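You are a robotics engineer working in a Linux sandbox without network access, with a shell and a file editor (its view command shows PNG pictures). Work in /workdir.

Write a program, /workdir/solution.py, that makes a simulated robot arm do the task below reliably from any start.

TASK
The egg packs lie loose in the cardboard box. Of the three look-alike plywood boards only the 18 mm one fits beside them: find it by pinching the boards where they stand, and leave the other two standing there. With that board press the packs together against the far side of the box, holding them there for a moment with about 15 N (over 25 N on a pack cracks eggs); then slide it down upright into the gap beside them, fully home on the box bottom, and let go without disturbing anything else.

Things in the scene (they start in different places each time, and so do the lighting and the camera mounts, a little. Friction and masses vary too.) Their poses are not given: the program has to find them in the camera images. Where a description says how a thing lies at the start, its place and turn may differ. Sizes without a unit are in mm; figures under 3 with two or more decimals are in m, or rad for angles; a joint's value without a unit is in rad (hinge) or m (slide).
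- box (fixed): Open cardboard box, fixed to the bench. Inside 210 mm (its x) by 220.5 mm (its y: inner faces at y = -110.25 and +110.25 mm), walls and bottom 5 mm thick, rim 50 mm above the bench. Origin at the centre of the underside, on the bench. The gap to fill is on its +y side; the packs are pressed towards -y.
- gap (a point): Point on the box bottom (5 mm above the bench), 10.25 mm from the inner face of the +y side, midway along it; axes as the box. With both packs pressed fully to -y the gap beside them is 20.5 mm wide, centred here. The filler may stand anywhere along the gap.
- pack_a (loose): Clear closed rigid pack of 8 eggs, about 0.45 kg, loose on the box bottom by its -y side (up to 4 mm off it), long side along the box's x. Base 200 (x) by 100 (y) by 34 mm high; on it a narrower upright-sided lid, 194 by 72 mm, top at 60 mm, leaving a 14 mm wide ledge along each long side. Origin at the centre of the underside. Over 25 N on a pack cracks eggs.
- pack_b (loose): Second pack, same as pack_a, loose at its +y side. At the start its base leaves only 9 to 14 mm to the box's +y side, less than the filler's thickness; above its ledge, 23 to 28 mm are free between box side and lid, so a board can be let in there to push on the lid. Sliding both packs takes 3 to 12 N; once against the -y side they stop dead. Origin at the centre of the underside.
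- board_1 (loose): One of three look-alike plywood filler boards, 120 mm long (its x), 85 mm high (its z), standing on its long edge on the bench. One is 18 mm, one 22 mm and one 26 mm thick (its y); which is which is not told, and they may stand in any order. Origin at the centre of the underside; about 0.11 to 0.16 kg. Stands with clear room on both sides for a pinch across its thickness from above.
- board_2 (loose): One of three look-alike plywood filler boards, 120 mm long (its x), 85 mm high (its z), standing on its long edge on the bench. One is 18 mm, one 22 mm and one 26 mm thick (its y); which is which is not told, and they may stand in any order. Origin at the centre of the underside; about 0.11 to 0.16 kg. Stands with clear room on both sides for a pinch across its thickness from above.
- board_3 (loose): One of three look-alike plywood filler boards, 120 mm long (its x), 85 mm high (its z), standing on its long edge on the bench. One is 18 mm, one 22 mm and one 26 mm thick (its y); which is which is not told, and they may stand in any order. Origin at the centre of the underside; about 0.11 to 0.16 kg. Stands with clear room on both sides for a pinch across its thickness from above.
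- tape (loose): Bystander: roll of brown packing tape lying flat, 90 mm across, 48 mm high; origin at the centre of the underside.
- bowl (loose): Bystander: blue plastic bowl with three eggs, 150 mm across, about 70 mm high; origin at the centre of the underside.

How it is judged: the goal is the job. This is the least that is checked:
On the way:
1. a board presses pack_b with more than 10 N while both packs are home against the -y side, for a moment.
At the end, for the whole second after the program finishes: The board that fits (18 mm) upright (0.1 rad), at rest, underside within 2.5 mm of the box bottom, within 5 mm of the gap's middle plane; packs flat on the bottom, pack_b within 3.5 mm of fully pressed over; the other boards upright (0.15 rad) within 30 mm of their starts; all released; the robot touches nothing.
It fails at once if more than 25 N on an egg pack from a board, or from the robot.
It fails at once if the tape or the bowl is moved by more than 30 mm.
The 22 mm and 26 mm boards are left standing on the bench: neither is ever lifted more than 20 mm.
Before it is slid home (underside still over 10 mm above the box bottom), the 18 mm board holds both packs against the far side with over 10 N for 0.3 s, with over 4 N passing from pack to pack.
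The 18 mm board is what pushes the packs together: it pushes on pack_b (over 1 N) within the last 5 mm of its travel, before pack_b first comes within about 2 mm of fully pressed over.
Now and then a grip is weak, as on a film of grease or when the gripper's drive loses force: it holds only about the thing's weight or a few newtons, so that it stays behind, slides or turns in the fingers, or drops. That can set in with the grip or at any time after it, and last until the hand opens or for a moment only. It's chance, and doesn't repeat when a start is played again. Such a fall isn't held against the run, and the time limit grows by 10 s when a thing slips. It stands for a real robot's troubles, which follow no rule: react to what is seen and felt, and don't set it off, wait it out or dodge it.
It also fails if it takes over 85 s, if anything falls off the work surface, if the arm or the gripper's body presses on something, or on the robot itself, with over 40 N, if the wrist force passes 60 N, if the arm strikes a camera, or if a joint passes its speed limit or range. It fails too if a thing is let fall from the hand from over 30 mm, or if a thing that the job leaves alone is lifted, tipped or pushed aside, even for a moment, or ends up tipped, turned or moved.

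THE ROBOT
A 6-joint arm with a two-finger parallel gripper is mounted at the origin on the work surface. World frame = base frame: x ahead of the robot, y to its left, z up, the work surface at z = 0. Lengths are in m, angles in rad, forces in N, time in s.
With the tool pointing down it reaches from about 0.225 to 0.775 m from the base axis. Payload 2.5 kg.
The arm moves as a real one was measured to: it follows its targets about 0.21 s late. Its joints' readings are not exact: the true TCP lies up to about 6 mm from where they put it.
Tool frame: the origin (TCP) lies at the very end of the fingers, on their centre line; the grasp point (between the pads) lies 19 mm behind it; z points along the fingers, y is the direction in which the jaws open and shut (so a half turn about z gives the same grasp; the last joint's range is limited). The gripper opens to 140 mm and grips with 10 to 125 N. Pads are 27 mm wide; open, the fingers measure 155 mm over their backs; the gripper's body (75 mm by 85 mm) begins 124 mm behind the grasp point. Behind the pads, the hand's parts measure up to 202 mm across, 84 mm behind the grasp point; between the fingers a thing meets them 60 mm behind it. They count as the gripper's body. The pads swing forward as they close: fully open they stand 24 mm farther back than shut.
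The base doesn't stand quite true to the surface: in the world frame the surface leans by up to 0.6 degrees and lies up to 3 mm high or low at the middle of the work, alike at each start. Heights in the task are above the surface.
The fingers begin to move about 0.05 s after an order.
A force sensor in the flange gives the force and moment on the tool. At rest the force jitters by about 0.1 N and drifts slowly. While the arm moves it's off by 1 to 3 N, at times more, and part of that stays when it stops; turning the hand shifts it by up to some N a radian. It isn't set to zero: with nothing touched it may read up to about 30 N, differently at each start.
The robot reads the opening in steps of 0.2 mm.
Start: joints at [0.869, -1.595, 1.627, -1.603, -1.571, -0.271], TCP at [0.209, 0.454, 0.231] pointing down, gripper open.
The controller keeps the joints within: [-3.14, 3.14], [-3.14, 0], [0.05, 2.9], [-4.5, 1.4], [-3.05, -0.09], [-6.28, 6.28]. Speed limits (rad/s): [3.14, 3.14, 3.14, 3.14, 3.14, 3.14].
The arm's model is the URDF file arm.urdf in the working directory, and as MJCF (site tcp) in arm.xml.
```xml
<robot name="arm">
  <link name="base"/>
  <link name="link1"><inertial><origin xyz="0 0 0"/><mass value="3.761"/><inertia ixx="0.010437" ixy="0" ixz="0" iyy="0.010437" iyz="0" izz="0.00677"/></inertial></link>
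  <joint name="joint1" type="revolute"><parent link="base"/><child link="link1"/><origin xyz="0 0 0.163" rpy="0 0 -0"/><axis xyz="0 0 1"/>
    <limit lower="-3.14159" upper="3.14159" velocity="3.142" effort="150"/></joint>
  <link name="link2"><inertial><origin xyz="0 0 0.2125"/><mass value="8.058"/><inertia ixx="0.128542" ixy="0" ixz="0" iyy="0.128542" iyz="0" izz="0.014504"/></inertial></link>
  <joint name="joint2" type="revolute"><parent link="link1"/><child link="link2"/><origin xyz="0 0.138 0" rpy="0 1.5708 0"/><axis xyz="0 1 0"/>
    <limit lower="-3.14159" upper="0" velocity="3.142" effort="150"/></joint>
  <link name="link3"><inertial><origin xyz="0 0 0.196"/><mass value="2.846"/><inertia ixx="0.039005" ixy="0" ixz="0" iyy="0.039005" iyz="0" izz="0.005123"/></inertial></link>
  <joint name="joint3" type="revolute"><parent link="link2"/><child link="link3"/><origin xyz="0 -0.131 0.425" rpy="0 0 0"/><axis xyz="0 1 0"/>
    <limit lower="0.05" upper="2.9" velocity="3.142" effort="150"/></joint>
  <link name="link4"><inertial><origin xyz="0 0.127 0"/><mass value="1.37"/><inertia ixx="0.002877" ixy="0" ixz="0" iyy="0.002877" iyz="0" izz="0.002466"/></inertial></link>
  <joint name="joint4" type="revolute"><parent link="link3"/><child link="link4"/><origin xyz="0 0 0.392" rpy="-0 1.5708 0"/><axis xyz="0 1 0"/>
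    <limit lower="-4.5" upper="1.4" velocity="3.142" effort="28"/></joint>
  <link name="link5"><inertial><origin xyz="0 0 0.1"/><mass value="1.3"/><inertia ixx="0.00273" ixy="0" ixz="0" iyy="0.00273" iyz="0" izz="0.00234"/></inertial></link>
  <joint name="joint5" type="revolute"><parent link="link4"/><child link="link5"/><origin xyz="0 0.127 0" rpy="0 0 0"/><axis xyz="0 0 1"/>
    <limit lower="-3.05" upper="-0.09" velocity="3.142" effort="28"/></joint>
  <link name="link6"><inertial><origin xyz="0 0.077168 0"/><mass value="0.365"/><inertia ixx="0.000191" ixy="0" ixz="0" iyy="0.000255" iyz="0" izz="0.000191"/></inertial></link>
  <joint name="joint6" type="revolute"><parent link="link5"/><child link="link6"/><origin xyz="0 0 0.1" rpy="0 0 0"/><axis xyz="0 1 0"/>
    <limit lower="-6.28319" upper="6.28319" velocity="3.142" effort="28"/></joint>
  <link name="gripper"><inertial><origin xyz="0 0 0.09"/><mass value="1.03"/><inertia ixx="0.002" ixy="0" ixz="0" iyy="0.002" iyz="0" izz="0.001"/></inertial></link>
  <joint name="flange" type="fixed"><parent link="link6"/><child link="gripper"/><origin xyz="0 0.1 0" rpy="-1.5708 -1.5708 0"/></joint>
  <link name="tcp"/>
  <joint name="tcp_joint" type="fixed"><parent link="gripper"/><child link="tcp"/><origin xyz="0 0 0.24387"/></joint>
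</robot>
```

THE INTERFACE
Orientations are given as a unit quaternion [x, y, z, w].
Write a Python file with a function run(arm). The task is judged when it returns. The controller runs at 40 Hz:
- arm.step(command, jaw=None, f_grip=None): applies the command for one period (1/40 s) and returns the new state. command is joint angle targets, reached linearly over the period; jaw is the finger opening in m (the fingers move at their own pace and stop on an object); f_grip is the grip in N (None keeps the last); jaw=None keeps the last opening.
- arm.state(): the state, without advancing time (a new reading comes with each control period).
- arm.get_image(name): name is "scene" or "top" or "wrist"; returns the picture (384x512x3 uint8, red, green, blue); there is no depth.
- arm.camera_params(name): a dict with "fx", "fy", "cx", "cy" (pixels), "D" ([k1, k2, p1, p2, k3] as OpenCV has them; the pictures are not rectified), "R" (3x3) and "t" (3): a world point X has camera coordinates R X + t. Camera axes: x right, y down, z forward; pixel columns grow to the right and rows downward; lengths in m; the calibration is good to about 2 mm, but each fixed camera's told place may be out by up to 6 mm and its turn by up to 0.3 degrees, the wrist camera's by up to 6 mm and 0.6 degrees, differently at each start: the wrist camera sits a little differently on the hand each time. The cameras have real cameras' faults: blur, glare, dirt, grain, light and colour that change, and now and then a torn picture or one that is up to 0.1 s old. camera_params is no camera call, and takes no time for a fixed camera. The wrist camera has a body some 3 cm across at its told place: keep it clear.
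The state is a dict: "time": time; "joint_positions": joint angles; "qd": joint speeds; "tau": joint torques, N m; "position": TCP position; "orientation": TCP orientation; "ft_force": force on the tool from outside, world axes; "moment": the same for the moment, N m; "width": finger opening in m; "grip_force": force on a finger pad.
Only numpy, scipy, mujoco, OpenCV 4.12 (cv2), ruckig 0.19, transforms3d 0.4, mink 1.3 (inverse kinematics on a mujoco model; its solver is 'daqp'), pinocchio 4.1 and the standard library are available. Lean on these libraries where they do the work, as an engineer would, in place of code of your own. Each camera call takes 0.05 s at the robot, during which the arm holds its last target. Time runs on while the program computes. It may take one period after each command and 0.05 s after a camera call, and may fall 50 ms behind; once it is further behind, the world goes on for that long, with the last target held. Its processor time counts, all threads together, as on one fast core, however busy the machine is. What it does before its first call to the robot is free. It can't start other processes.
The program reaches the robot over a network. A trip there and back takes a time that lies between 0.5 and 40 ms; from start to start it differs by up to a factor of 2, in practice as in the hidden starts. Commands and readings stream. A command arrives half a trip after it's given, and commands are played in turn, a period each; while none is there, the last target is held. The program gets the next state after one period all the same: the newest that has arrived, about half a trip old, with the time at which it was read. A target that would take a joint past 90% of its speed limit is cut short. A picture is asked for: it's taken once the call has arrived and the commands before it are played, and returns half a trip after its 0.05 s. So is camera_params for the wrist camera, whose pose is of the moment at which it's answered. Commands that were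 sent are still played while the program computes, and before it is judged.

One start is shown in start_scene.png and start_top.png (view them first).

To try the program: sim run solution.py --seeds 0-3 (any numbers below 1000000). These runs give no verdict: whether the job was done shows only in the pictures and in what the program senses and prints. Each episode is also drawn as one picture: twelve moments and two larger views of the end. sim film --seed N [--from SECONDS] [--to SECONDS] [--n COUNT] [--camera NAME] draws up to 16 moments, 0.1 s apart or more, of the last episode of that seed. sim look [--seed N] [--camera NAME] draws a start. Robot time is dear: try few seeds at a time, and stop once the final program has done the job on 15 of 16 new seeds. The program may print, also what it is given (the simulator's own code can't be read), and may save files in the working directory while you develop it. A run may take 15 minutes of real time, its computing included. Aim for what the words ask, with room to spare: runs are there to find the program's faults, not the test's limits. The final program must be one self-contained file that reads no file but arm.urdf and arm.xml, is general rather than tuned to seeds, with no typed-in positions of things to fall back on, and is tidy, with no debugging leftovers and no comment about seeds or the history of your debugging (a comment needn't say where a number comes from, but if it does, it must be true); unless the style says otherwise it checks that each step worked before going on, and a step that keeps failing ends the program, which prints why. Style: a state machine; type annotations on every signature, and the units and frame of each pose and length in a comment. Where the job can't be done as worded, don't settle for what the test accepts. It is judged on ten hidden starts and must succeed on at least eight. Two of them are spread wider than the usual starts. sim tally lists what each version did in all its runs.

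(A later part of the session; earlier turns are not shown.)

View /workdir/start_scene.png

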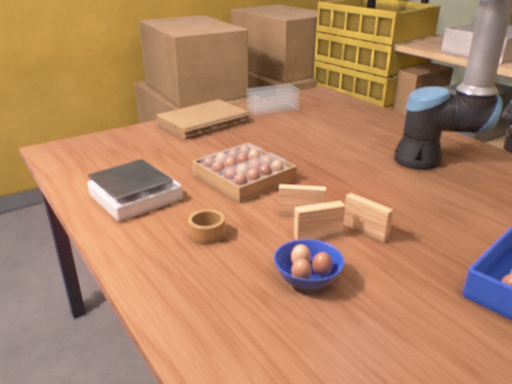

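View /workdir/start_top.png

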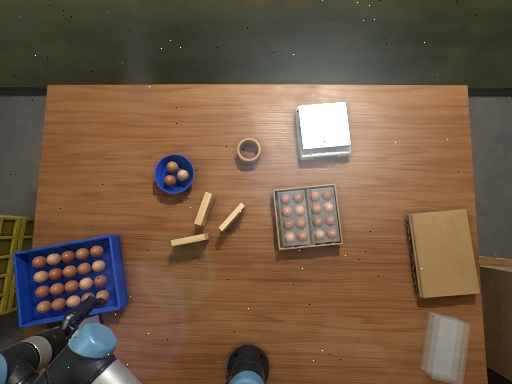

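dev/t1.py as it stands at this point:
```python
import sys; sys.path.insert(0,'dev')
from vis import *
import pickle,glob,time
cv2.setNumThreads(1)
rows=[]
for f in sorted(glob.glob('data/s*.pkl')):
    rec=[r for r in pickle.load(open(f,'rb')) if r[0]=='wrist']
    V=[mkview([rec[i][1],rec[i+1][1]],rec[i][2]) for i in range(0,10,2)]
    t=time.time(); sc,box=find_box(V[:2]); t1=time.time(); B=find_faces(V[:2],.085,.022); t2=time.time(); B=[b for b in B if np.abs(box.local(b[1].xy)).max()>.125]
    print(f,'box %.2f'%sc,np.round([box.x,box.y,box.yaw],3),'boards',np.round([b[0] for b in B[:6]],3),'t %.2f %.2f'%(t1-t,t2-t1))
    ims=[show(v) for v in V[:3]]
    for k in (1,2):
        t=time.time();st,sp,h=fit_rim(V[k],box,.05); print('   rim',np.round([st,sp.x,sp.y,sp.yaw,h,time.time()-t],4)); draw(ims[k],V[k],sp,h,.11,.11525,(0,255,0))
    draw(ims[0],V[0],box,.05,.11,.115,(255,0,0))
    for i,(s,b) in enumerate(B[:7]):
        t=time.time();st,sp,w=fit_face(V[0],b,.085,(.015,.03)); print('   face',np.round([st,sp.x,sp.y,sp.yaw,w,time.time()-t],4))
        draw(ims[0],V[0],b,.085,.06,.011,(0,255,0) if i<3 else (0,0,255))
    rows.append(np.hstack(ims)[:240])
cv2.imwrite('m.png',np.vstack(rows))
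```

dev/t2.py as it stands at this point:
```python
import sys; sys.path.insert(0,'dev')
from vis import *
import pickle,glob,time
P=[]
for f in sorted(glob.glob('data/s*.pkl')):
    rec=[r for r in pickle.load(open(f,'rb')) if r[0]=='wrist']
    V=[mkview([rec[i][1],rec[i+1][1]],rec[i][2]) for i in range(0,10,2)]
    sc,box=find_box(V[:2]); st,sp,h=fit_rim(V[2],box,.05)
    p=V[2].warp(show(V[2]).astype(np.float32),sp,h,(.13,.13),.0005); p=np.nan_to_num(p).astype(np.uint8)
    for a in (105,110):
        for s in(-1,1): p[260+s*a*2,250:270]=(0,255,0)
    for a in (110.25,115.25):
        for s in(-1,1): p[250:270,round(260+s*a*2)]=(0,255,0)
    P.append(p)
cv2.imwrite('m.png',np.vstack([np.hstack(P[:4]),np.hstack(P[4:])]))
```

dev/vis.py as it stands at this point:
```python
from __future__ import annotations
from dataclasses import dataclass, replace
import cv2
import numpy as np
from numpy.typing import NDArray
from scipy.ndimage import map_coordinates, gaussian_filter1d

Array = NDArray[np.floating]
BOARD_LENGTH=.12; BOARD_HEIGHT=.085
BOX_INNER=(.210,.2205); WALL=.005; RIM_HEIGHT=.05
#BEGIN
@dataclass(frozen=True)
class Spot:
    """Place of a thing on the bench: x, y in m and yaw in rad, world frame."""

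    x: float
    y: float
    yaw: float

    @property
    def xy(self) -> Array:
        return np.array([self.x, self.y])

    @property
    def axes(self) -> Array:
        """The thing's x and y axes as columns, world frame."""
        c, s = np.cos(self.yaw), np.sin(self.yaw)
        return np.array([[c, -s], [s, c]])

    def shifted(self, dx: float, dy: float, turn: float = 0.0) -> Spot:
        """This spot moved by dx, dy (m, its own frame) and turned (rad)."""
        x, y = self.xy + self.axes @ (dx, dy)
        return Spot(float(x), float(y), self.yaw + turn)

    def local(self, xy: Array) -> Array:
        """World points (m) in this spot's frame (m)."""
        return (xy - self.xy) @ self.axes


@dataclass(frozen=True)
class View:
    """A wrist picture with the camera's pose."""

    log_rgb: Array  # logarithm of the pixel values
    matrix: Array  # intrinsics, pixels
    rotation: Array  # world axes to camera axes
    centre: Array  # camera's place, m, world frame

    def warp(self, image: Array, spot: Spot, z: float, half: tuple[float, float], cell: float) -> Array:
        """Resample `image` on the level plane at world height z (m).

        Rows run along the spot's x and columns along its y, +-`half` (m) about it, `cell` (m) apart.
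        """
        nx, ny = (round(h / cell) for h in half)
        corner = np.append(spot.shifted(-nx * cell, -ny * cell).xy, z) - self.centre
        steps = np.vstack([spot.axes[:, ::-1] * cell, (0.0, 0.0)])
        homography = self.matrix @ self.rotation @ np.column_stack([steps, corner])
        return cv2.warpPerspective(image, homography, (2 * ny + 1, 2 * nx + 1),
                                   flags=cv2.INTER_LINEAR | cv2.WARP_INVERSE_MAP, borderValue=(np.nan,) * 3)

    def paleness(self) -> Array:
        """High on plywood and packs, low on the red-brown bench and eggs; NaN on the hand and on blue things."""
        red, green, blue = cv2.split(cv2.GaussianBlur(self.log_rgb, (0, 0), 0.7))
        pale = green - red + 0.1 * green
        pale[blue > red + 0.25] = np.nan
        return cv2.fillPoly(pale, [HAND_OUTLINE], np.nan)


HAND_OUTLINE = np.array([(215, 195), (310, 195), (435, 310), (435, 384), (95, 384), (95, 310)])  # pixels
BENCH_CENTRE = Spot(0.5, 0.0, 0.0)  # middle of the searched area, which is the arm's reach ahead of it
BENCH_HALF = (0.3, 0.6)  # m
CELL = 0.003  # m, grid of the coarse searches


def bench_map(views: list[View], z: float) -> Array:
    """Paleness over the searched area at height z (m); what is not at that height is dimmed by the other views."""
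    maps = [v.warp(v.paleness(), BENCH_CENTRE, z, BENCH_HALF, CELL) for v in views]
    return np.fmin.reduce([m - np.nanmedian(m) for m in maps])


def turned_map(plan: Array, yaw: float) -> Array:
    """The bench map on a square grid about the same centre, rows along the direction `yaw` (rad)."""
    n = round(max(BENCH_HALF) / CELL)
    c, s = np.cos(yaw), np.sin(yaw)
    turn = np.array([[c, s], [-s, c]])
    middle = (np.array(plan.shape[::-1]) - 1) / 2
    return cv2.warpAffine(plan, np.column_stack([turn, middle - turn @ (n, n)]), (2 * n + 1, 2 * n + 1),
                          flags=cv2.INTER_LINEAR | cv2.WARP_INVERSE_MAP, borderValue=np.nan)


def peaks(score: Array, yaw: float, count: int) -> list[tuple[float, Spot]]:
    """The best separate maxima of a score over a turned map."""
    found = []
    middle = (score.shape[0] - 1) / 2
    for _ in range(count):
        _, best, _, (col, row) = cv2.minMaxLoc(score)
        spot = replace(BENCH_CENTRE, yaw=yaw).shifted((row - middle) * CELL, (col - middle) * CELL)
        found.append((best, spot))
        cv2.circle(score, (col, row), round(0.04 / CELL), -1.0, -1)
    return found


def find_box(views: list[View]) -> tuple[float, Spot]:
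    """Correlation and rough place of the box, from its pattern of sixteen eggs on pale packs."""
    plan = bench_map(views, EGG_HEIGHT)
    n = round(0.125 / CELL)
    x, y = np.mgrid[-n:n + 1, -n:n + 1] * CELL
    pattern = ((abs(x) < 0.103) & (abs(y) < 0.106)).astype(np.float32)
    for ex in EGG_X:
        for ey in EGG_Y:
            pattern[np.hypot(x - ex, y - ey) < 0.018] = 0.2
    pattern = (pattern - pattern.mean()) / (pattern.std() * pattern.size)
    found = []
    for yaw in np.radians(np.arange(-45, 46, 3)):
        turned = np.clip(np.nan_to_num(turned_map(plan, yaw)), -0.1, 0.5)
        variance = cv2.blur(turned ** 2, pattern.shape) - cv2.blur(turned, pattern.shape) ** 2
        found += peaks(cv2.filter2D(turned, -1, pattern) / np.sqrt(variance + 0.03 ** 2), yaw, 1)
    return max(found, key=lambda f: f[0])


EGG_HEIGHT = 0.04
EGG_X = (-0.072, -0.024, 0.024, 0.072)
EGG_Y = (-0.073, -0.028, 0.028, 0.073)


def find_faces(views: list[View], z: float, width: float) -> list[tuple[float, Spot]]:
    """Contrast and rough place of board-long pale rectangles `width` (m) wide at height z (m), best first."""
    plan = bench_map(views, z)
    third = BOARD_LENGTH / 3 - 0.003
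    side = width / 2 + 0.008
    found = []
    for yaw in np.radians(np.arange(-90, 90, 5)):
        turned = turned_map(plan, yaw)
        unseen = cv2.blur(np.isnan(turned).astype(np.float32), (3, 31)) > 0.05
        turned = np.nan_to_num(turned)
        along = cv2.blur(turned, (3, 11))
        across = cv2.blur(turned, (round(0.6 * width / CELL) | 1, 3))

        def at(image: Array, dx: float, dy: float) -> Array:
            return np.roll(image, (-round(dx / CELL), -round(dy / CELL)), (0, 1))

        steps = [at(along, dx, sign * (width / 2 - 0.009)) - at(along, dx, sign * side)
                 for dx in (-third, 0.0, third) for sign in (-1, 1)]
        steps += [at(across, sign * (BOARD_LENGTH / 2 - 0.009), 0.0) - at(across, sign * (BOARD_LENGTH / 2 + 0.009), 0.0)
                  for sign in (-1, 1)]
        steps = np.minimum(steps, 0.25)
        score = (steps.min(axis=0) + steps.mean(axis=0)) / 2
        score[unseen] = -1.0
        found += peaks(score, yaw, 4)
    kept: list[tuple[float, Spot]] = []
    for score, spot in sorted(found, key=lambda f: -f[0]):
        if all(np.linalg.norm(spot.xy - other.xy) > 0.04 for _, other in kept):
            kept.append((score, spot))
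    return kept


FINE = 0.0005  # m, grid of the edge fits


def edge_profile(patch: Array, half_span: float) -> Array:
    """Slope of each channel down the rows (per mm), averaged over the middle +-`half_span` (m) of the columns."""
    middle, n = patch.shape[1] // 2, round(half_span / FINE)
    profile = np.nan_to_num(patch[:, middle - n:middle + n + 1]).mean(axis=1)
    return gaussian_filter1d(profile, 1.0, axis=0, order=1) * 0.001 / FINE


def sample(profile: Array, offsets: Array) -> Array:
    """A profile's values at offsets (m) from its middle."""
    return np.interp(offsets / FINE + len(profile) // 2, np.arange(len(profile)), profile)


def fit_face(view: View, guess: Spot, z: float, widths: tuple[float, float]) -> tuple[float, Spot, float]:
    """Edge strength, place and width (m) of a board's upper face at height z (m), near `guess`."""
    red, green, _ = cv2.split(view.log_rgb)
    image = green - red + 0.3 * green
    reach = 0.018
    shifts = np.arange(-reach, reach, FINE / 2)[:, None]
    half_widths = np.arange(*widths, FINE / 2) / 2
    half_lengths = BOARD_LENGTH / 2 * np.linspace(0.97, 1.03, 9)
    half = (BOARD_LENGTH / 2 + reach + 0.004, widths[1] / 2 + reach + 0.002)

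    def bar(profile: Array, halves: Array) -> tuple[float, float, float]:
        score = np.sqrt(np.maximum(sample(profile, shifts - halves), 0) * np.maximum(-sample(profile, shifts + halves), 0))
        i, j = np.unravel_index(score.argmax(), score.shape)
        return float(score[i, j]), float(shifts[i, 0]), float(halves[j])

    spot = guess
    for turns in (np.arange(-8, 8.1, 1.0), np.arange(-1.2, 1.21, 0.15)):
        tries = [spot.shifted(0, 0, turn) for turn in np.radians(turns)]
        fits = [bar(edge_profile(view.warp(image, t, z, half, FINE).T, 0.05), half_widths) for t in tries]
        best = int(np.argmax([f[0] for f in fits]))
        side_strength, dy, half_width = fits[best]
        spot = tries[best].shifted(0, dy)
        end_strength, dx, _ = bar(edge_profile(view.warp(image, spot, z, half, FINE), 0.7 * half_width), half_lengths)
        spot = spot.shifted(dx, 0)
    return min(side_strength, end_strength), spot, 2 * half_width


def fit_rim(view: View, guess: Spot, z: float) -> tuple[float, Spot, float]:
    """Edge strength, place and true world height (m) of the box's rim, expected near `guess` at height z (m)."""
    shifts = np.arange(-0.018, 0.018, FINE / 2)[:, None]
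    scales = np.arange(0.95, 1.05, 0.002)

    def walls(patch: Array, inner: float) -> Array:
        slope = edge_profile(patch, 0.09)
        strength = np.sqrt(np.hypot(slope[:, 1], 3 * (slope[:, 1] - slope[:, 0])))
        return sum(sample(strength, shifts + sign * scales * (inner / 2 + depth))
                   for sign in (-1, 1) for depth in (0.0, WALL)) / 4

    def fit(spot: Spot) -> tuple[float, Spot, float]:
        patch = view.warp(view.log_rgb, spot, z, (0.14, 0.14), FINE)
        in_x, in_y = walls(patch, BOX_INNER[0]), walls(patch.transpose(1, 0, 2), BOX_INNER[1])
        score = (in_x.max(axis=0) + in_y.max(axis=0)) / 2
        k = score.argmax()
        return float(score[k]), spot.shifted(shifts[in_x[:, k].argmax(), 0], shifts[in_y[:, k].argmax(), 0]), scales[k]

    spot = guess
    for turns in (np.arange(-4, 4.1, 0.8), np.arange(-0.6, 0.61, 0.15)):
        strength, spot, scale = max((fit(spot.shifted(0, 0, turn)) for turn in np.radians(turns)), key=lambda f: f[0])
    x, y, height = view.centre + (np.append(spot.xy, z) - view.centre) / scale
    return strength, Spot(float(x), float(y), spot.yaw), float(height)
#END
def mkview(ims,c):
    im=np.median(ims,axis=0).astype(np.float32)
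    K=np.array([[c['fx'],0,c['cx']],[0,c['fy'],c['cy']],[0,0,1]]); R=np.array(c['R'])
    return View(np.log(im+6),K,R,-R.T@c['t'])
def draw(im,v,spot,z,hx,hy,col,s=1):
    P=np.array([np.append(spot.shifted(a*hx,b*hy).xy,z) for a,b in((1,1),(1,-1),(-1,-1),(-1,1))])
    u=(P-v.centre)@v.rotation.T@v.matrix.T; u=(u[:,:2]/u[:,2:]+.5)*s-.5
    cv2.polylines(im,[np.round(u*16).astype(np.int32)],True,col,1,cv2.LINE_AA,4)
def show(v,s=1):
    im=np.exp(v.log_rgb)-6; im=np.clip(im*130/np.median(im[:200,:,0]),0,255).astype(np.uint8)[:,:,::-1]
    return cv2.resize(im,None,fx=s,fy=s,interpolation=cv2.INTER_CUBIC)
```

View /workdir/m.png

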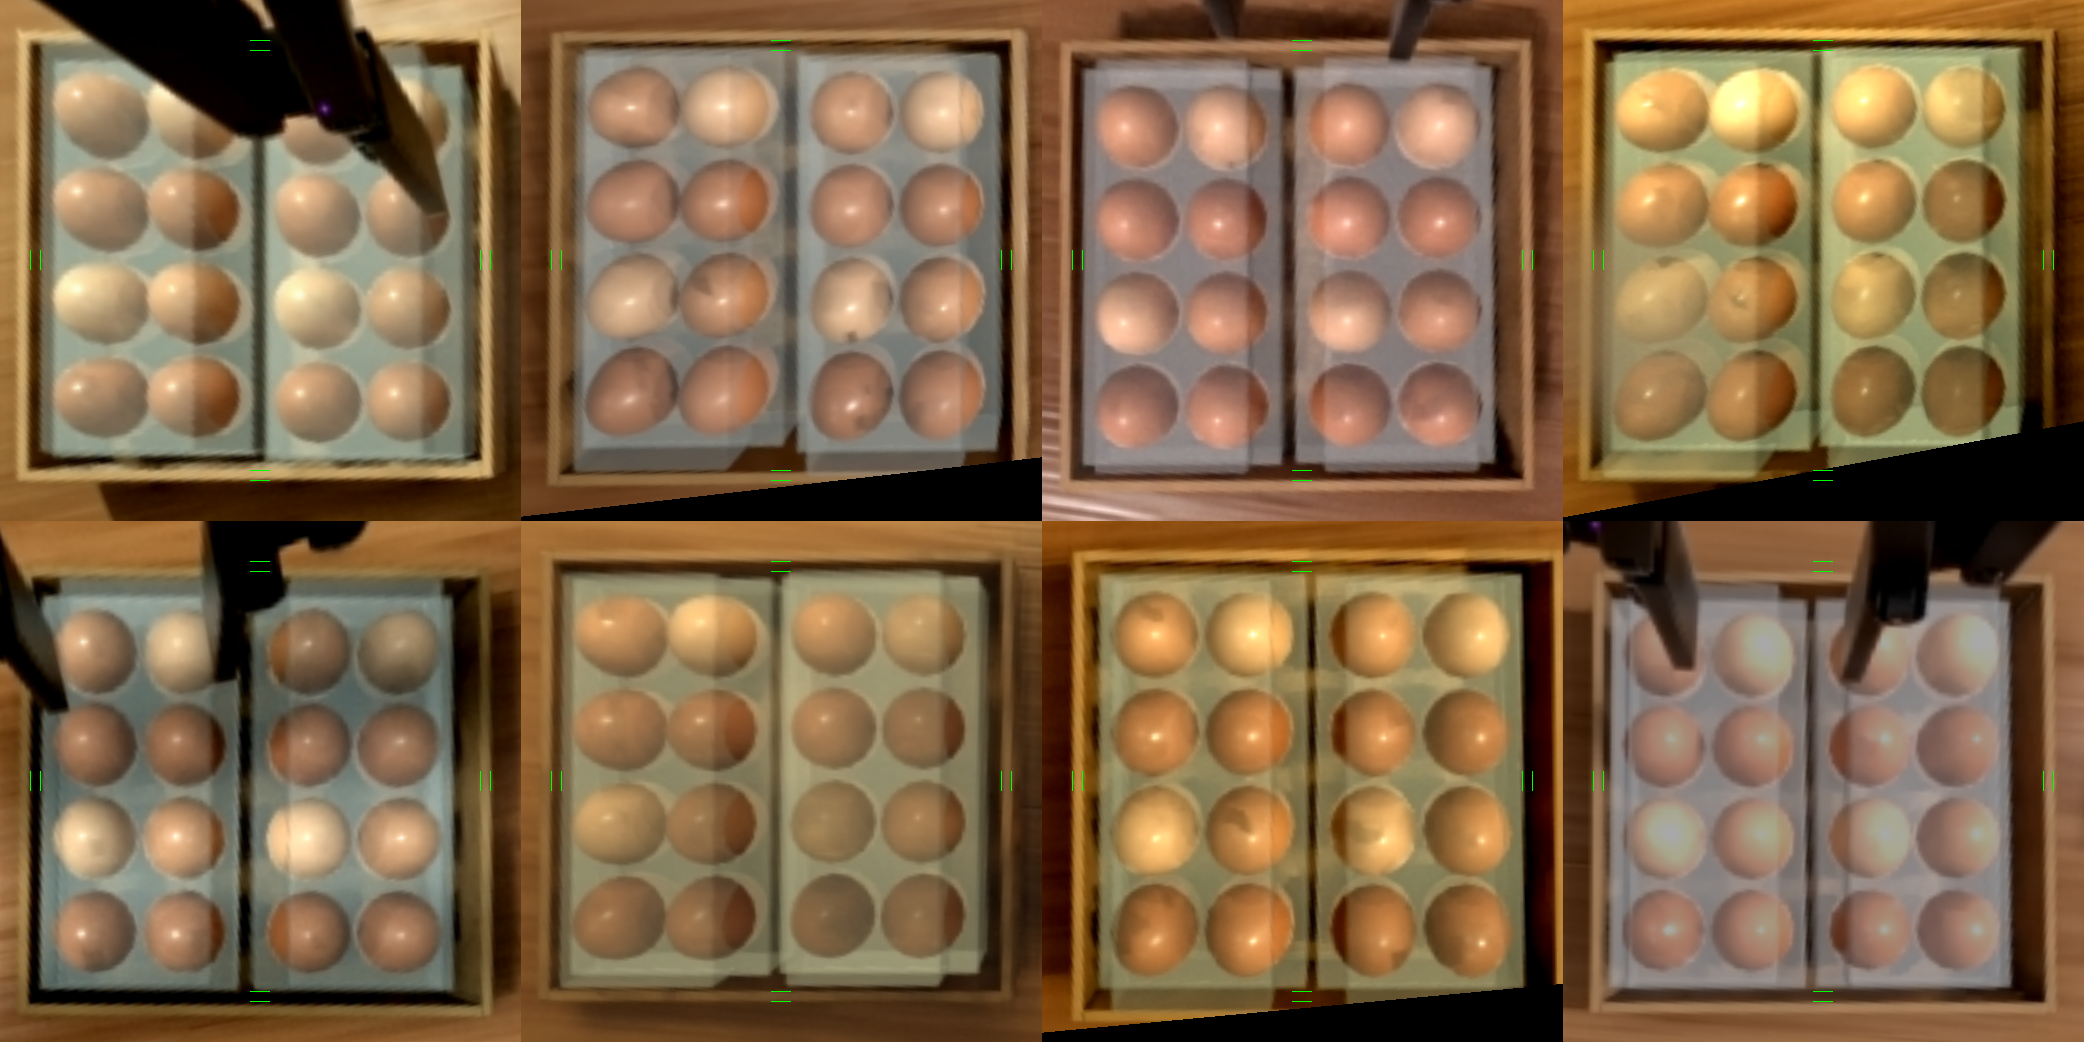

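```bash
cd /workdir; python - <<'E'
s=open('dev/vis.py').read()
s=s.replace("    log_rgb: Array  # logarithm of the pixel values\n","    rgb: Array\n")
s=s.replace("cv2.split(cv2.GaussianBlur(self.log_rgb, (0, 0), 0.7))","cv2.split(np.log(cv2.GaussianBlur(self.rgb, (0, 0), 0.7) + 6))")
s=s.replace('''    red, green, _ = cv2.split(view.log_rgb)
    image = green - red + 0.3 * green
''','''    red, green, _ = np.nanmedian(view.warp(view.rgb, guess, z, (0.09, 0.06), 0.004), axis=(0, 1)) + 1
    image = view.rgb[..., 1] / green - 0.8 * view.rgb[..., 0] / red
''')
a=s.index("    def walls(patch"); b=s.index("    def fit(spot")
s=s[:a]+'''    level = np.nanmedian(view.warp(view.rgb, guess, z, (0.14, 0.14), 0.004), axis=(0, 1)) + 1
    red, green, blue = cv2.split(view.rgb / level)
    image = cv2.merge([red - 0.25 * blue, green - 0.4 * red])

    def walls(patch: Array, inner: float) -> Array:
        slope = edge_profile(patch, 0.09)
        score = 0.0
        for sign in (-1, 1):
            rise = sign * sample(slope[:, 0], shifts + sign * scales * inner / 2)
            fall = -sign * sample(slope[:, 1], shifts + sign * scales * (inner / 2 + WALL))
            score += np.sqrt(np.maximum(rise, 0)) + 0.7 * np.sqrt(np.maximum(fall, 0))
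        return score / 2

'''+s[b:]
s=s.replace("view.warp(view.log_rgb, spot, z, (0.14, 0.14), FINE)","view.warp(image, spot, z, (0.14, 0.14), FINE)")
s=s.replace("View(np.log(im+6),","View(im,").replace("np.exp(v.log_rgb)-6","v.rgb")
s=s.replace("np.arange(-45, 46, 3)","np.arange(-45, 46, 4.5)")
open('dev/vis.py','w').write(s)
E
python dev/t1.py | grep -v face; python dev/t2.py
```

View /workdir/m.png

```text
data/s11.pkl box 0.70 [ 0.395 -0.296 -0.236] boards [0.25  0.25  0.2   0.191 0.12  0.114] t 0.29 0.25
   rim [ 0.5648  0.3956 -0.2932 -0.2016  0.05    0.1584]
   rim [ 0.5548  0.3957 -0.2909 -0.2025  0.0506  0.1672]
data/s13.pkl box 0.67 [ 0.585 -0.296 -0.079] boards [0.21  0.207 0.199 0.086 0.083 0.082] t 0.29 0.18
   rim [ 0.5799  0.5831 -0.2885 -0.1065  0.0584  0.1448]
   rim [ 0.5744  0.5822 -0.2854 -0.1091  0.0588  0.1731]
data/s14.pkl box 0.68 [ 0.5   -0.155  0.157] boards [0.25  0.25  0.212 0.136 0.124 0.118] t 0.31 0.19
   rim [ 0.5748  0.5039 -0.1509  0.1344  0.0528  0.1708]
   rim [ 0.6456  0.5034 -0.1503  0.1318  0.0526  0.1748]
data/s18.pkl box 0.67 [ 0.592 -0.3   -0.157] boards [0.25  0.171 0.148 0.094 0.085 0.083] t 0.29 0.25
   rim [ 0.4643  0.5896 -0.2946 -0.185   0.0584  0.1741]
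   rim [ 0.5272  0.5904 -0.2935 -0.1824  0.0576  0.1859]
data/s19.pkl box 0.72 [ 0.45  -0.107 -0.157] boards [0.25  0.25  0.25  0.149 0.142 0.139] t 0.31 0.21
   rim [ 0.5556  0.4568 -0.1057 -0.1911  0.0509  0.1516]
   rim [ 0.5794  0.4552 -0.104  -0.1902  0.0506  0.1524]
data/s26.pkl box 0.74 [ 0.535 -0.292  0.079] boards [0.25  0.184 0.169 0.146 0.141 0.125] t 0.30 0.26
   rim [ 0.4194  0.5357 -0.2866  0.0672  0.0528  0.1778]
   rim [ 0.4894  0.5359 -0.2856  0.0672  0.0532  0.1799]
data/s32.pkl box 0.71 [ 0.592 -0.167 -0.079] boards [0.25  0.25  0.25  0.179 0.179 0.152] t 0.33 0.19
   rim [ 0.6074  0.5925 -0.1607 -0.0899  0.0547  0.1715]
   rim [ 0.5833  0.5919 -0.1598 -0.0899  0.0551  0.1786]
data/s37.pkl box 0.68 [ 0.453 -0.13   0.079] boards [0.25  0.25  0.25  0.111 0.096 0.089] t 0.29 0.20
   rim [ 0.5159  0.4577 -0.1222  0.0698  0.0471  0.1715]
   rim [ 0.536   0.4561 -0.1203  0.0733  0.0467  0.1658]
numpy/lib/_nanfunctions_impl.py:1216: RuntimeWarning: All-NaN slice encountered
  return fnb._ureduce(a, func=_nanmedian, keepdims=keepdims,
```

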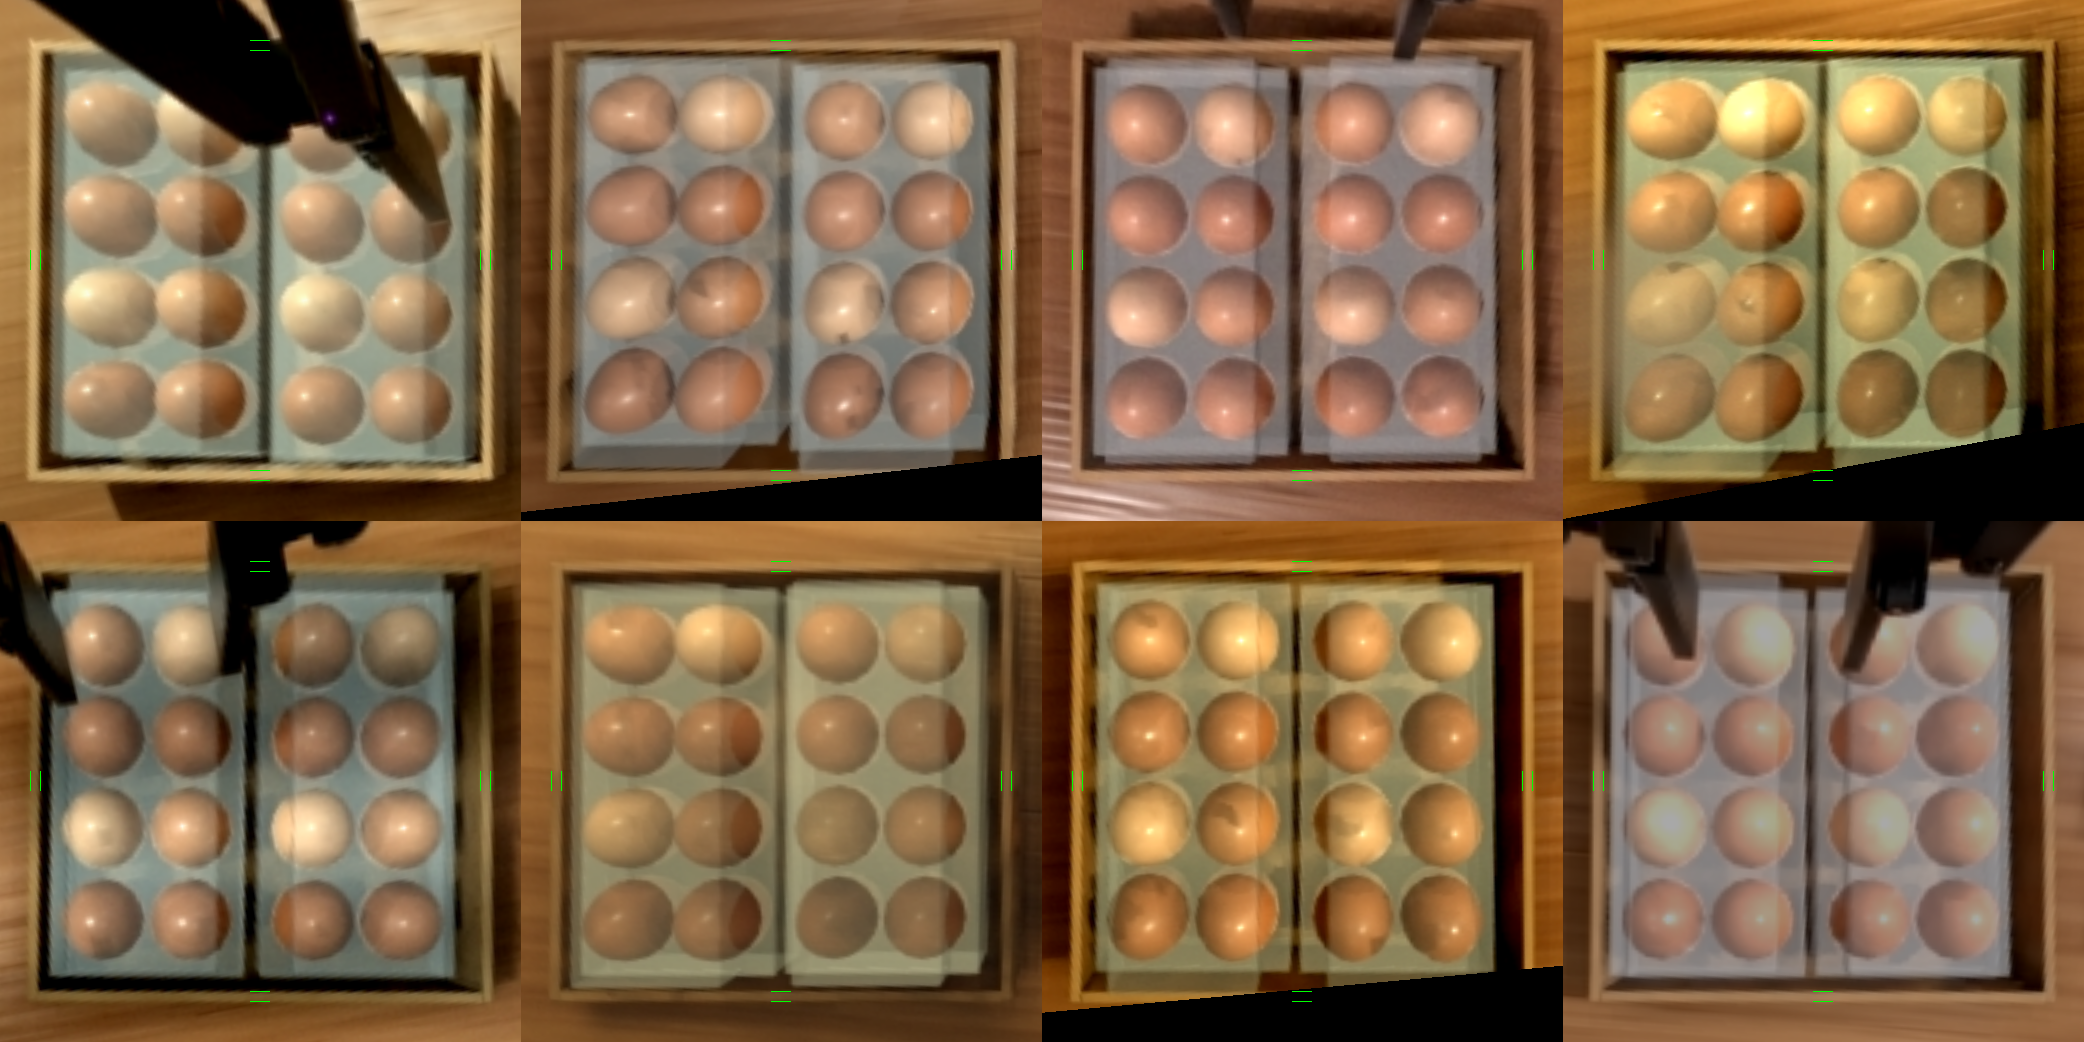

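```bash
cd /workdir; python - <<'E'
v=open('dev/vis.py').read(); v=v[v.index('#BEGIN')+7:v.index('#END')]
head='''from __future__ import annotations
from collections import deque
from dataclasses import dataclass, replace
from typing import Any, Callable
import cv2, mink, mujoco
import numpy as np
from numpy.typing import NDArray
from ruckig import InputParameter, Ruckig, Synchronization, Trajectory
from scipy.ndimage import gaussian_filter1d
from scipy.spatial.transform import Rotation
Array = NDArray[np.floating]
BOARD_LENGTH=.12; BOARD_HEIGHT=.085
BOX_INNER=(.210,.2205); WALL=.005; RIM_HEIGHT=.05
DT=.025
'''
body='''
def tool_rotation(pose):
    return Rotation.from_euler("ZYX",[pose[3],pose[4],np.pi]).as_matrix()
class Robot:
    def __init__(self,arm):
        self.model=mujoco.MjModel.from_xml_path("arm.xml")
        self.config=mink.Configuration(self.model)
        self.task=mink.FrameTask("tcp","site",1.0,0.3)
        self.arm=arm; self.state=arm.state()
        self.config.update(np.array(self.state["joint_positions"]))
        yaw=Rotation.from_quat(self.state["orientation"]).as_euler("ZYX")[0]
        self.pose=np.r_[self.state["position"],yaw,0.]
        self.jaw=.05; self.grip=10.; self.w=deque(maxlen=12); self.bias=np.zeros(6); self.off=np.zeros(2)
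    def step(self,pose):
        self.task.set_target(mink.SE3.from_rotation_and_translation(mink.SO3.from_matrix(tool_rotation(pose)),pose[:3]))
        for _ in range(2):
            self.config.integrate_inplace(mink.solve_ik(self.config,[self.task],1.0,"daqp",damping=1e-9),1.0)
        self.pose=pose.copy()
        self.state=self.arm.step(self.config.q,jaw=self.jaw,f_grip=self.grip)
        self.w.append(np.r_[self.state["ft_force"],self.state["moment"]])
    def hold(self,t):
        for _ in range(round(t/DT)): self.step(self.pose)
    def settle(self):
        for _ in range(40):
            if abs(self.state["joint_positions"]-self.config.q).max()<5e-4: break
            self.step(self.pose)
    def move(self,goal,speed=.5,acc=1.5):
        i=InputParameter(5); i.current_position=list(self.pose); i.target_position=list(goal)
        i.max_velocity=[speed]*3+[1.8,1.]; i.max_acceleration=[acc]*3+[6,3]; i.max_jerk=[acc*8]*3+[50,25]
        i.synchronization=Synchronization.Phase
        tr=Trajectory(5); Ruckig(5).calculate(i,tr)
        for t in np.arange(DT,tr.duration+DT,DT): self.step(np.array(tr.at_time(min(t,tr.duration))[0]))
    def tare(self):
        self.settle(); self.hold(.3); self.bias=np.mean(self.w,axis=0)
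    def wrench(self,n=3): return np.mean(list(self.w)[-n:],axis=0)-self.bias
    def look(self):
        self.settle(); self.hold(.05)
        im=np.median([self.arm.get_image("wrist") for _ in range(3)],axis=0).astype(np.float32)
        c=self.arm.camera_params("wrist"); R=np.array(c["R"])
        K=np.array([[c['fx'],0,c['cx']],[0,c['fy'],c['cy']],[0,0,1]])
        C=-R.T@c["t"]; C[:2]-=Spot(0,0,self.pose[3]).axes@self.off
        return View(im,K,R,C)
    def feel(self,d,dist,speed,lim):
        start=self.pose.copy()
        for s in np.arange(0,dist,speed*DT):
            p=start.copy(); p[:3]+=d*s; self.step(p)
            if -self.wrench()[:3]@d>lim:
                p[:3]=start[:3]+d*((self.state["position"]-start[:3])@d); self.step(p); return True
        return False
def at(s,z): return np.array([s.x,s.y,z,s.yaw,0.])
def near(s,yaw): return replace(s,yaw=s.yaw+np.pi*round((yaw-s.yaw)/np.pi))
def run(arm):
    np.set_printoptions(precision=4,suppress=True)
    r=Robot(arm); V=[]
    def P(*a): print('%.2f'%r.state['time'],*a)
    for x,y in ((.36,.26),(.42,.04),(.38,-.18)):
        r.move(at(Spot(x,y,0),.32)); V.append(r.look())
    sc,box=find_box(V); P('box',sc,box)
    B=[]
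    for s,b in find_faces(V,.085,.022)[:14]:
        if np.abs(box.local(b.xy)).max()<.13: continue
        v=min(V,key=lambda v:abs(b.local(v.centre[:2])[1])+.3*abs(b.local(v.centre[:2])[0]))
        B.append(fit_face(v,b,.085,(.015,.03))); P(s,B[-1])
    B=sorted(sorted(B,key=lambda b:-b[0])[:3],key=lambda b:b[2])
    F=[]
    for sg in (1,-1):
        h=box.shifted(0,0,sg*np.pi/2).shifted(-.118,.009); r.move(at(h,.135)); F.append(fit_rim(r.look(),box,.05)); P(F[-1])
    r.off=Spot(0,0,h.yaw).axes.T@(F[1][1].xy-F[0][1].xy)/2
    box=Spot(*((F[0][1].xy+F[1][1].xy)/2),(F[0][1].yaw+F[1][1].yaw)/2); z0=(F[0][2]+F[1][2])/2-.05
    P('off',r.off,z0)
    for _,b,w in B:
        b=near(b,r.pose[3]); r.move(at(b.shifted(-.082,.009),z0+.125))
        st,b,w=fit_face(r.look(),b,z0+.085,(.015,.03)); P('face',st,b,w)
        r.move(at(b,z0+.11)); r.look(); r.move(at(b,z0+.057),.15); r.tare()
        r.grip=10.
        for j in np.arange(.05,.012,-.001): r.jaw=j; r.step(r.pose)
        r.hold(.3); P('pinch',r.state['width'],r.state['grip_force'],r.wrench())
        if r.state['width']<.02: break
        r.jaw=.05; r.hold(.3); r.move(at(b,z0+.125),.3)
    r.jaw=0.; r.grip=60.; r.hold(.4); P('grip',r.state['width'],r.state['grip_force'],r.wrench()); r.look()
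    r.move(at(b,z0+.057+.11),.25); r.look(); P(r.wrench(10))
    slot=near(box.shifted(0,.11025-.0125),r.pose[3])
    r.move(at(slot,z0+.057+.11),.3); r.move(at(slot,z0+.057+.072),.2); r.look(); r.tare()
    down=np.array([0,0,-1.]); ey=np.append(box.axes[:,1],0)
    hit=r.feel(down,.025,.012,4); hit=hit or r.feel(down,.02,.004,4); r.hold(.4); P('ledge',hit,r.pose[2]-z0-.057,r.wrench())
    r.move(r.pose+[0,0,.004,0,0],.05); r.tare()
    Y=lambda: box.local(r.state['position'][:2])[1]
    hit=r.feel(ey,.012,.004,4); r.hold(.4); P('wall',hit,Y(),r.wrench()); yw=Y()
    for i in range(400):
        f=r.wrench()[:3]@ey; p=r.pose.copy(); p[:3]-=ey*np.clip((15-f)*.0003,-.004,.004)*DT; r.step(p)
        if np.mean(r.w,axis=0)[:3]@ey-r.bias[:3]@ey>14.5: break
    r.hold(.8); P('press',Y(),yw-Y(),r.wrench(10))
    p=r.pose.copy(); p[:3]+=ey*(yw-.00125-Y()); r.move(p,.01); r.settle(); r.hold(.3); P(r.wrench(10)); r.tare()
    hit=r.feel(down,.015,.005,5); hit=hit or r.feel(down,.035,.01,5); r.hold(.4); P('seat',hit,r.pose[2]-z0-.057,r.wrench())
    r.jaw=.026; r.hold(.4); r.move(r.pose+[0,0,.08,0,0],.1); r.jaw=.05; r.look()
'''
open('dev/exp1.py','w').write(head+v+body)
E
cat > dev/rec.txt <<'E'

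import pickle as _pk
class _Rec:
    def __init__(s,arm): s.a=arm; s.log=[]; s.ims=[]; s.t=0
    def state(s): return s.a.state()
    def step(s,q,jaw=None,f_grip=None):
        st=s.a.step(q,jaw=jaw,f_grip=f_grip); s.log.append((np.array(q),jaw,f_grip,st)); s.t=st['time']; return st
    def get_image(s,n):
        im=s.a.get_image(n); s.ims.append((s.t,n,im)); return im
    def camera_params(s,n):
        c=s.a.camera_params(n); s.ims.append((s.t,'cam',c)); return c
_run=run
def run(arm):
    import time as _t
    r=_Rec(arm)
    try: _run(r)
    finally: _pk.dump((r.log,r.ims),open(f'data/new_{int(_t.time()*1000)}.pkl','wb'))
E
cat > dev/go.sh <<'E'
#!/bin/bash
# usage: go.sh program seeds...
cd /workdir; p=$1; shift; cat $p dev/rec.txt > dev/_run.py
for s in "$@"; do sim run dev/_run.py --seeds $s; mv data/new_* data/r$s.pkl; done
E
chmod +x dev/go.sh; dev/go.sh dev/exp1.py 1 13
```

```text
seed 1: ran (53.88 s, 1.11 s of it while the program computed)
  peaks (forces smoothed over 0.04 s; joint_speed as a share of its limit): {'wrist_N': 15.44, 'joint_speed': 0.63}
  printed:
    5.36 box 0.7592213153839111 Spot(x=0.6097712530157449, y=-0.27116650237695905, yaw=np.float64(0.15707963267948966))
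    5.36 0.25 (0.15612155474647582, Spot(x=0.49395081436336313, y=0.009143209768835541, yaw=np.float64(0.11955505376161157)), 0.023000000000000007)
    5.36 0.25 (0.3194800218494965, Spot(x=0.6176783842214485, y=0.17533346209267264, yaw=np.float64(0.2617993877991494)), 0.02600000000000001)
    5.36 0.25 (0.21171458541072366, Spot(x=0.526554787250771, y=0.22202604813449156, yaw=np.float64(1.271472360077869)), 0.022000000000000006)
    5.36 0.20204679667949677 (0.0035954726720015453, Spot(x=0.34430177638037296, y=0.4193418292249657, yaw=np.float64(0.2024581932313422)), 0.029750000000000013)
    5.36 0.18861299753189087 (0.06932943904462098, Spot(x=0.7478244038785068, y=0.27396992943734694, yaw=np.float64(1.0925761117484503)), 0.022000000000000006)
    5.36 0.18318866193294525 (0.026044095124210128, Spot(x=0.6602577238302213, y=0.1833008703443885, yaw=np.float64(0.1605702911834783)), 0.02750000000000001)
    5.36 0.17593590915203094 (0.005487323120806956, Spot(x=0.4298924756452023, y=0.432225076248769, yaw=np.float64(0.3700098014227978)), 0.029750000000000013)
    5.36 0.1756325215101242 (0.003682337002588536, Spot(x=0.4304402483299604, y=-0.4828940973452179, yaw=np.float64(-0.11955505376161159)), 0.02800000000000001)
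    5.36 0.15977534651756287 (0.02698691195766083, Spot(x=0.707229110915706, y=0.22881788138191583, yaw=np.float64(0.7304202919596269)), 0.0175)
    5.36 0.13587263226509094 (0.014348650981845634, Spot(x=0.7677071107904625, y=0.04315099015674092, yaw=np.float64(1.4695672301792255)), 0.023500000000000007)
    8.45 (0.7082294556553757, Spot(x=0.6109956992856991, y=-0.2720660823604372, yaw=np.float64(0.17366026057343578)), 0.05305568951883305)
    11.79 (0.7048494654206174, Spot(x=0.6171090450414763, y=-0.2644569932206865, yaw=np.float64(0.17104226669544428)), 0.05365957458155046)
    11.79 off [-0.0033  0.0036] 0.003357632050191753
    14.28 face 0.266023170579682 Spot(x=0.5277641301818528, y=0.21746671817549068, yaw=np.float64(-1.870120293511924)) 0.022000000000000006
    18.82 pinch 0.021716 10.062674134969711 [ 0.153  -0.3034  0.4281 -0.0262 -0.0541 -0.0032]
    21.43 face 0.2231040285307731 Spot(x=0.49717840917720113, y=0.0032359996221007397, yaw=np.float64(-3.0220375998281814)) 0.017
    25.97 pinch 0.017568 9.793761670589447 [ 0.0165 -0.0079  0.5645 -0.0188  0.0183  0.0062]
    26.37 grip 0.015616 60.04769325256348 [ 0.134  -0.2989  3.3393 -0.0445  0.0499  0.0096]
    28.07 [ 0.2806  0.1146 -1.6059 -0.0015 -0.0135 -0.0036]
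    35.49 ledge True 0.040418232518930654 [-0.2514 -0.3233  2.4707  0.0613  0.0963  0.0094]
    38.42 wall True 0.10221730433712148 [ 1.1671 -2.7872 -0.943  -0.995  -0.2456 -0.1181]
    46.07 press 0.08398592169612379 0.01823138264099769 [-2.2709 14.5336  5.5214  5.4792  1.0159 -0.3144]
    48.34 [ 0.7528 -0.304   0.2772  0.001   0.0013  0.0005]
    50.19 seat True 0.04035824754616491 [-1.2951  0.1269  3.4082  0.1947  0.3672 -0.0003]
seed 1 drawn, picture: /workdir/pics/film_11_1.png
1 run
seed 13: ran (48.13 s, 1.02 s of it while the program computed)
  peaks (forces smoothed over 0.04 s; joint_speed as a share of its limit): {'wrist_N': 14.67, 'joint_speed': 0.63}
  printed:
    5.33 box 0.680941104888916 Spot(x=0.5823154777595426, y=-0.2923596451653652, yaw=np.float64(-0.07853981633974483))
    5.33 0.2313830405473709 (0.10192448630507586, Spot(x=0.49447027659676523, y=0.08012576168824406, yaw=np.float64(0.04974188368183838)), 0.022000000000000006)
    5.33 0.22629621624946594 (0.10589698583148763, Spot(x=0.5176708747587278, y=-0.03945185437262303, yaw=np.float64(0.19198621771937624)), 0.02650000000000001)
    5.33 0.22151336073875427 (0.007799228844996271, Spot(x=0.3968536878717385, y=0.4190423930547596, yaw=np.float64(-0.052359877559829904)), 0.029000000000000012)
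    5.33 0.2184399962425232 (0.1489240598405903, Spot(x=0.5592724740932671, y=0.3102417470377195, yaw=np.float64(0.3665191429188092)), 0.018000000000000002)
    5.33 0.2114579975605011 (0.010776229218082628, Spot(x=0.4017831846879938, y=0.419695296712334, yaw=np.float64(0.19285888234537338)), 0.02500000000000001)
    5.33 0.16649796068668365 (0.0, Spot(x=0.7894096916533457, y=-0.2742435513480857, yaw=np.float64(1.3229595730117019)), 0.015)
    5.33 0.15964379906654358 (0.004404511440424943, Spot(x=0.3431520390610884, y=0.4013395376591175, yaw=np.float64(0.15969762655748113)), 0.029750000000000013)
    5.33 0.15572194755077362 (0.0, Spot(x=0.7939305010560408, y=-0.32583388263549357, yaw=np.float64(1.3229595730117019)), 0.015)
    5.33 0.10562824457883835 (0.0064201877500243715, Spot(x=0.4636828891677409, y=0.4321977976653853, yaw=np.float64(0.36302848441482055)), 0.029750000000000013)
    8.27 (0.6222926793270909, Spot(x=0.5889182479445586, y=-0.2804710632162475, yaw=np.float64(-0.10646508437165411)), 0.05605151902488864)
    11.60 (0.6423140812615771, Spot(x=0.5780214295159513, y=-0.28033854982599343, yaw=np.float64(-0.10908307824964561)), 0.05605150307667245)
    11.60 off [ 0.0004 -0.0054] 0.006051511050780542
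    14.21 face 0.1789978656021716 Spot(x=0.5548967375934556, y=0.3160600741241093, yaw=np.float64(-2.775073510670984)) 0.0175
    18.81 pinch 0.017568 9.873533248901367 [ 0.01   -0.1066  0.3038  0.0246  0.0185 -0.0038]
    19.21 grip 0.015616 60.1025927066803 [-0.0739 -0.0434  2.3463  0.0403  0.0549  0.0008]
    20.93 [-0.1495 -0.4954 -1.7956 -0.0061  0.0168 -0.0116]
    29.98 ledge True 0.03827054419624907 [ 1.1428 -0.0888  1.9596 -0.0672 -0.0609  0.0054]
    32.73 wall True 0.10146103652244656 [-0.072  -2.5822  0.1572 -0.9805  0.1103  0.1166]
    40.31 press 0.08328719725754391 0.018173839264902653 [ 0.1509 14.8196  3.7968  5.4346 -0.1284 -0.0062]
    42.61 [ 0.2197  0.1058  0.2267  0.0029 -0.0058  0.005 ]
    44.46 seat True 0.038226523663918495 [ 0.3567 -0.4605  2.2395 -0.0741 -0.0831 -0.0001]
seed 13 drawn, picture: /workdir/pics/film_12_13.png
1 run
```

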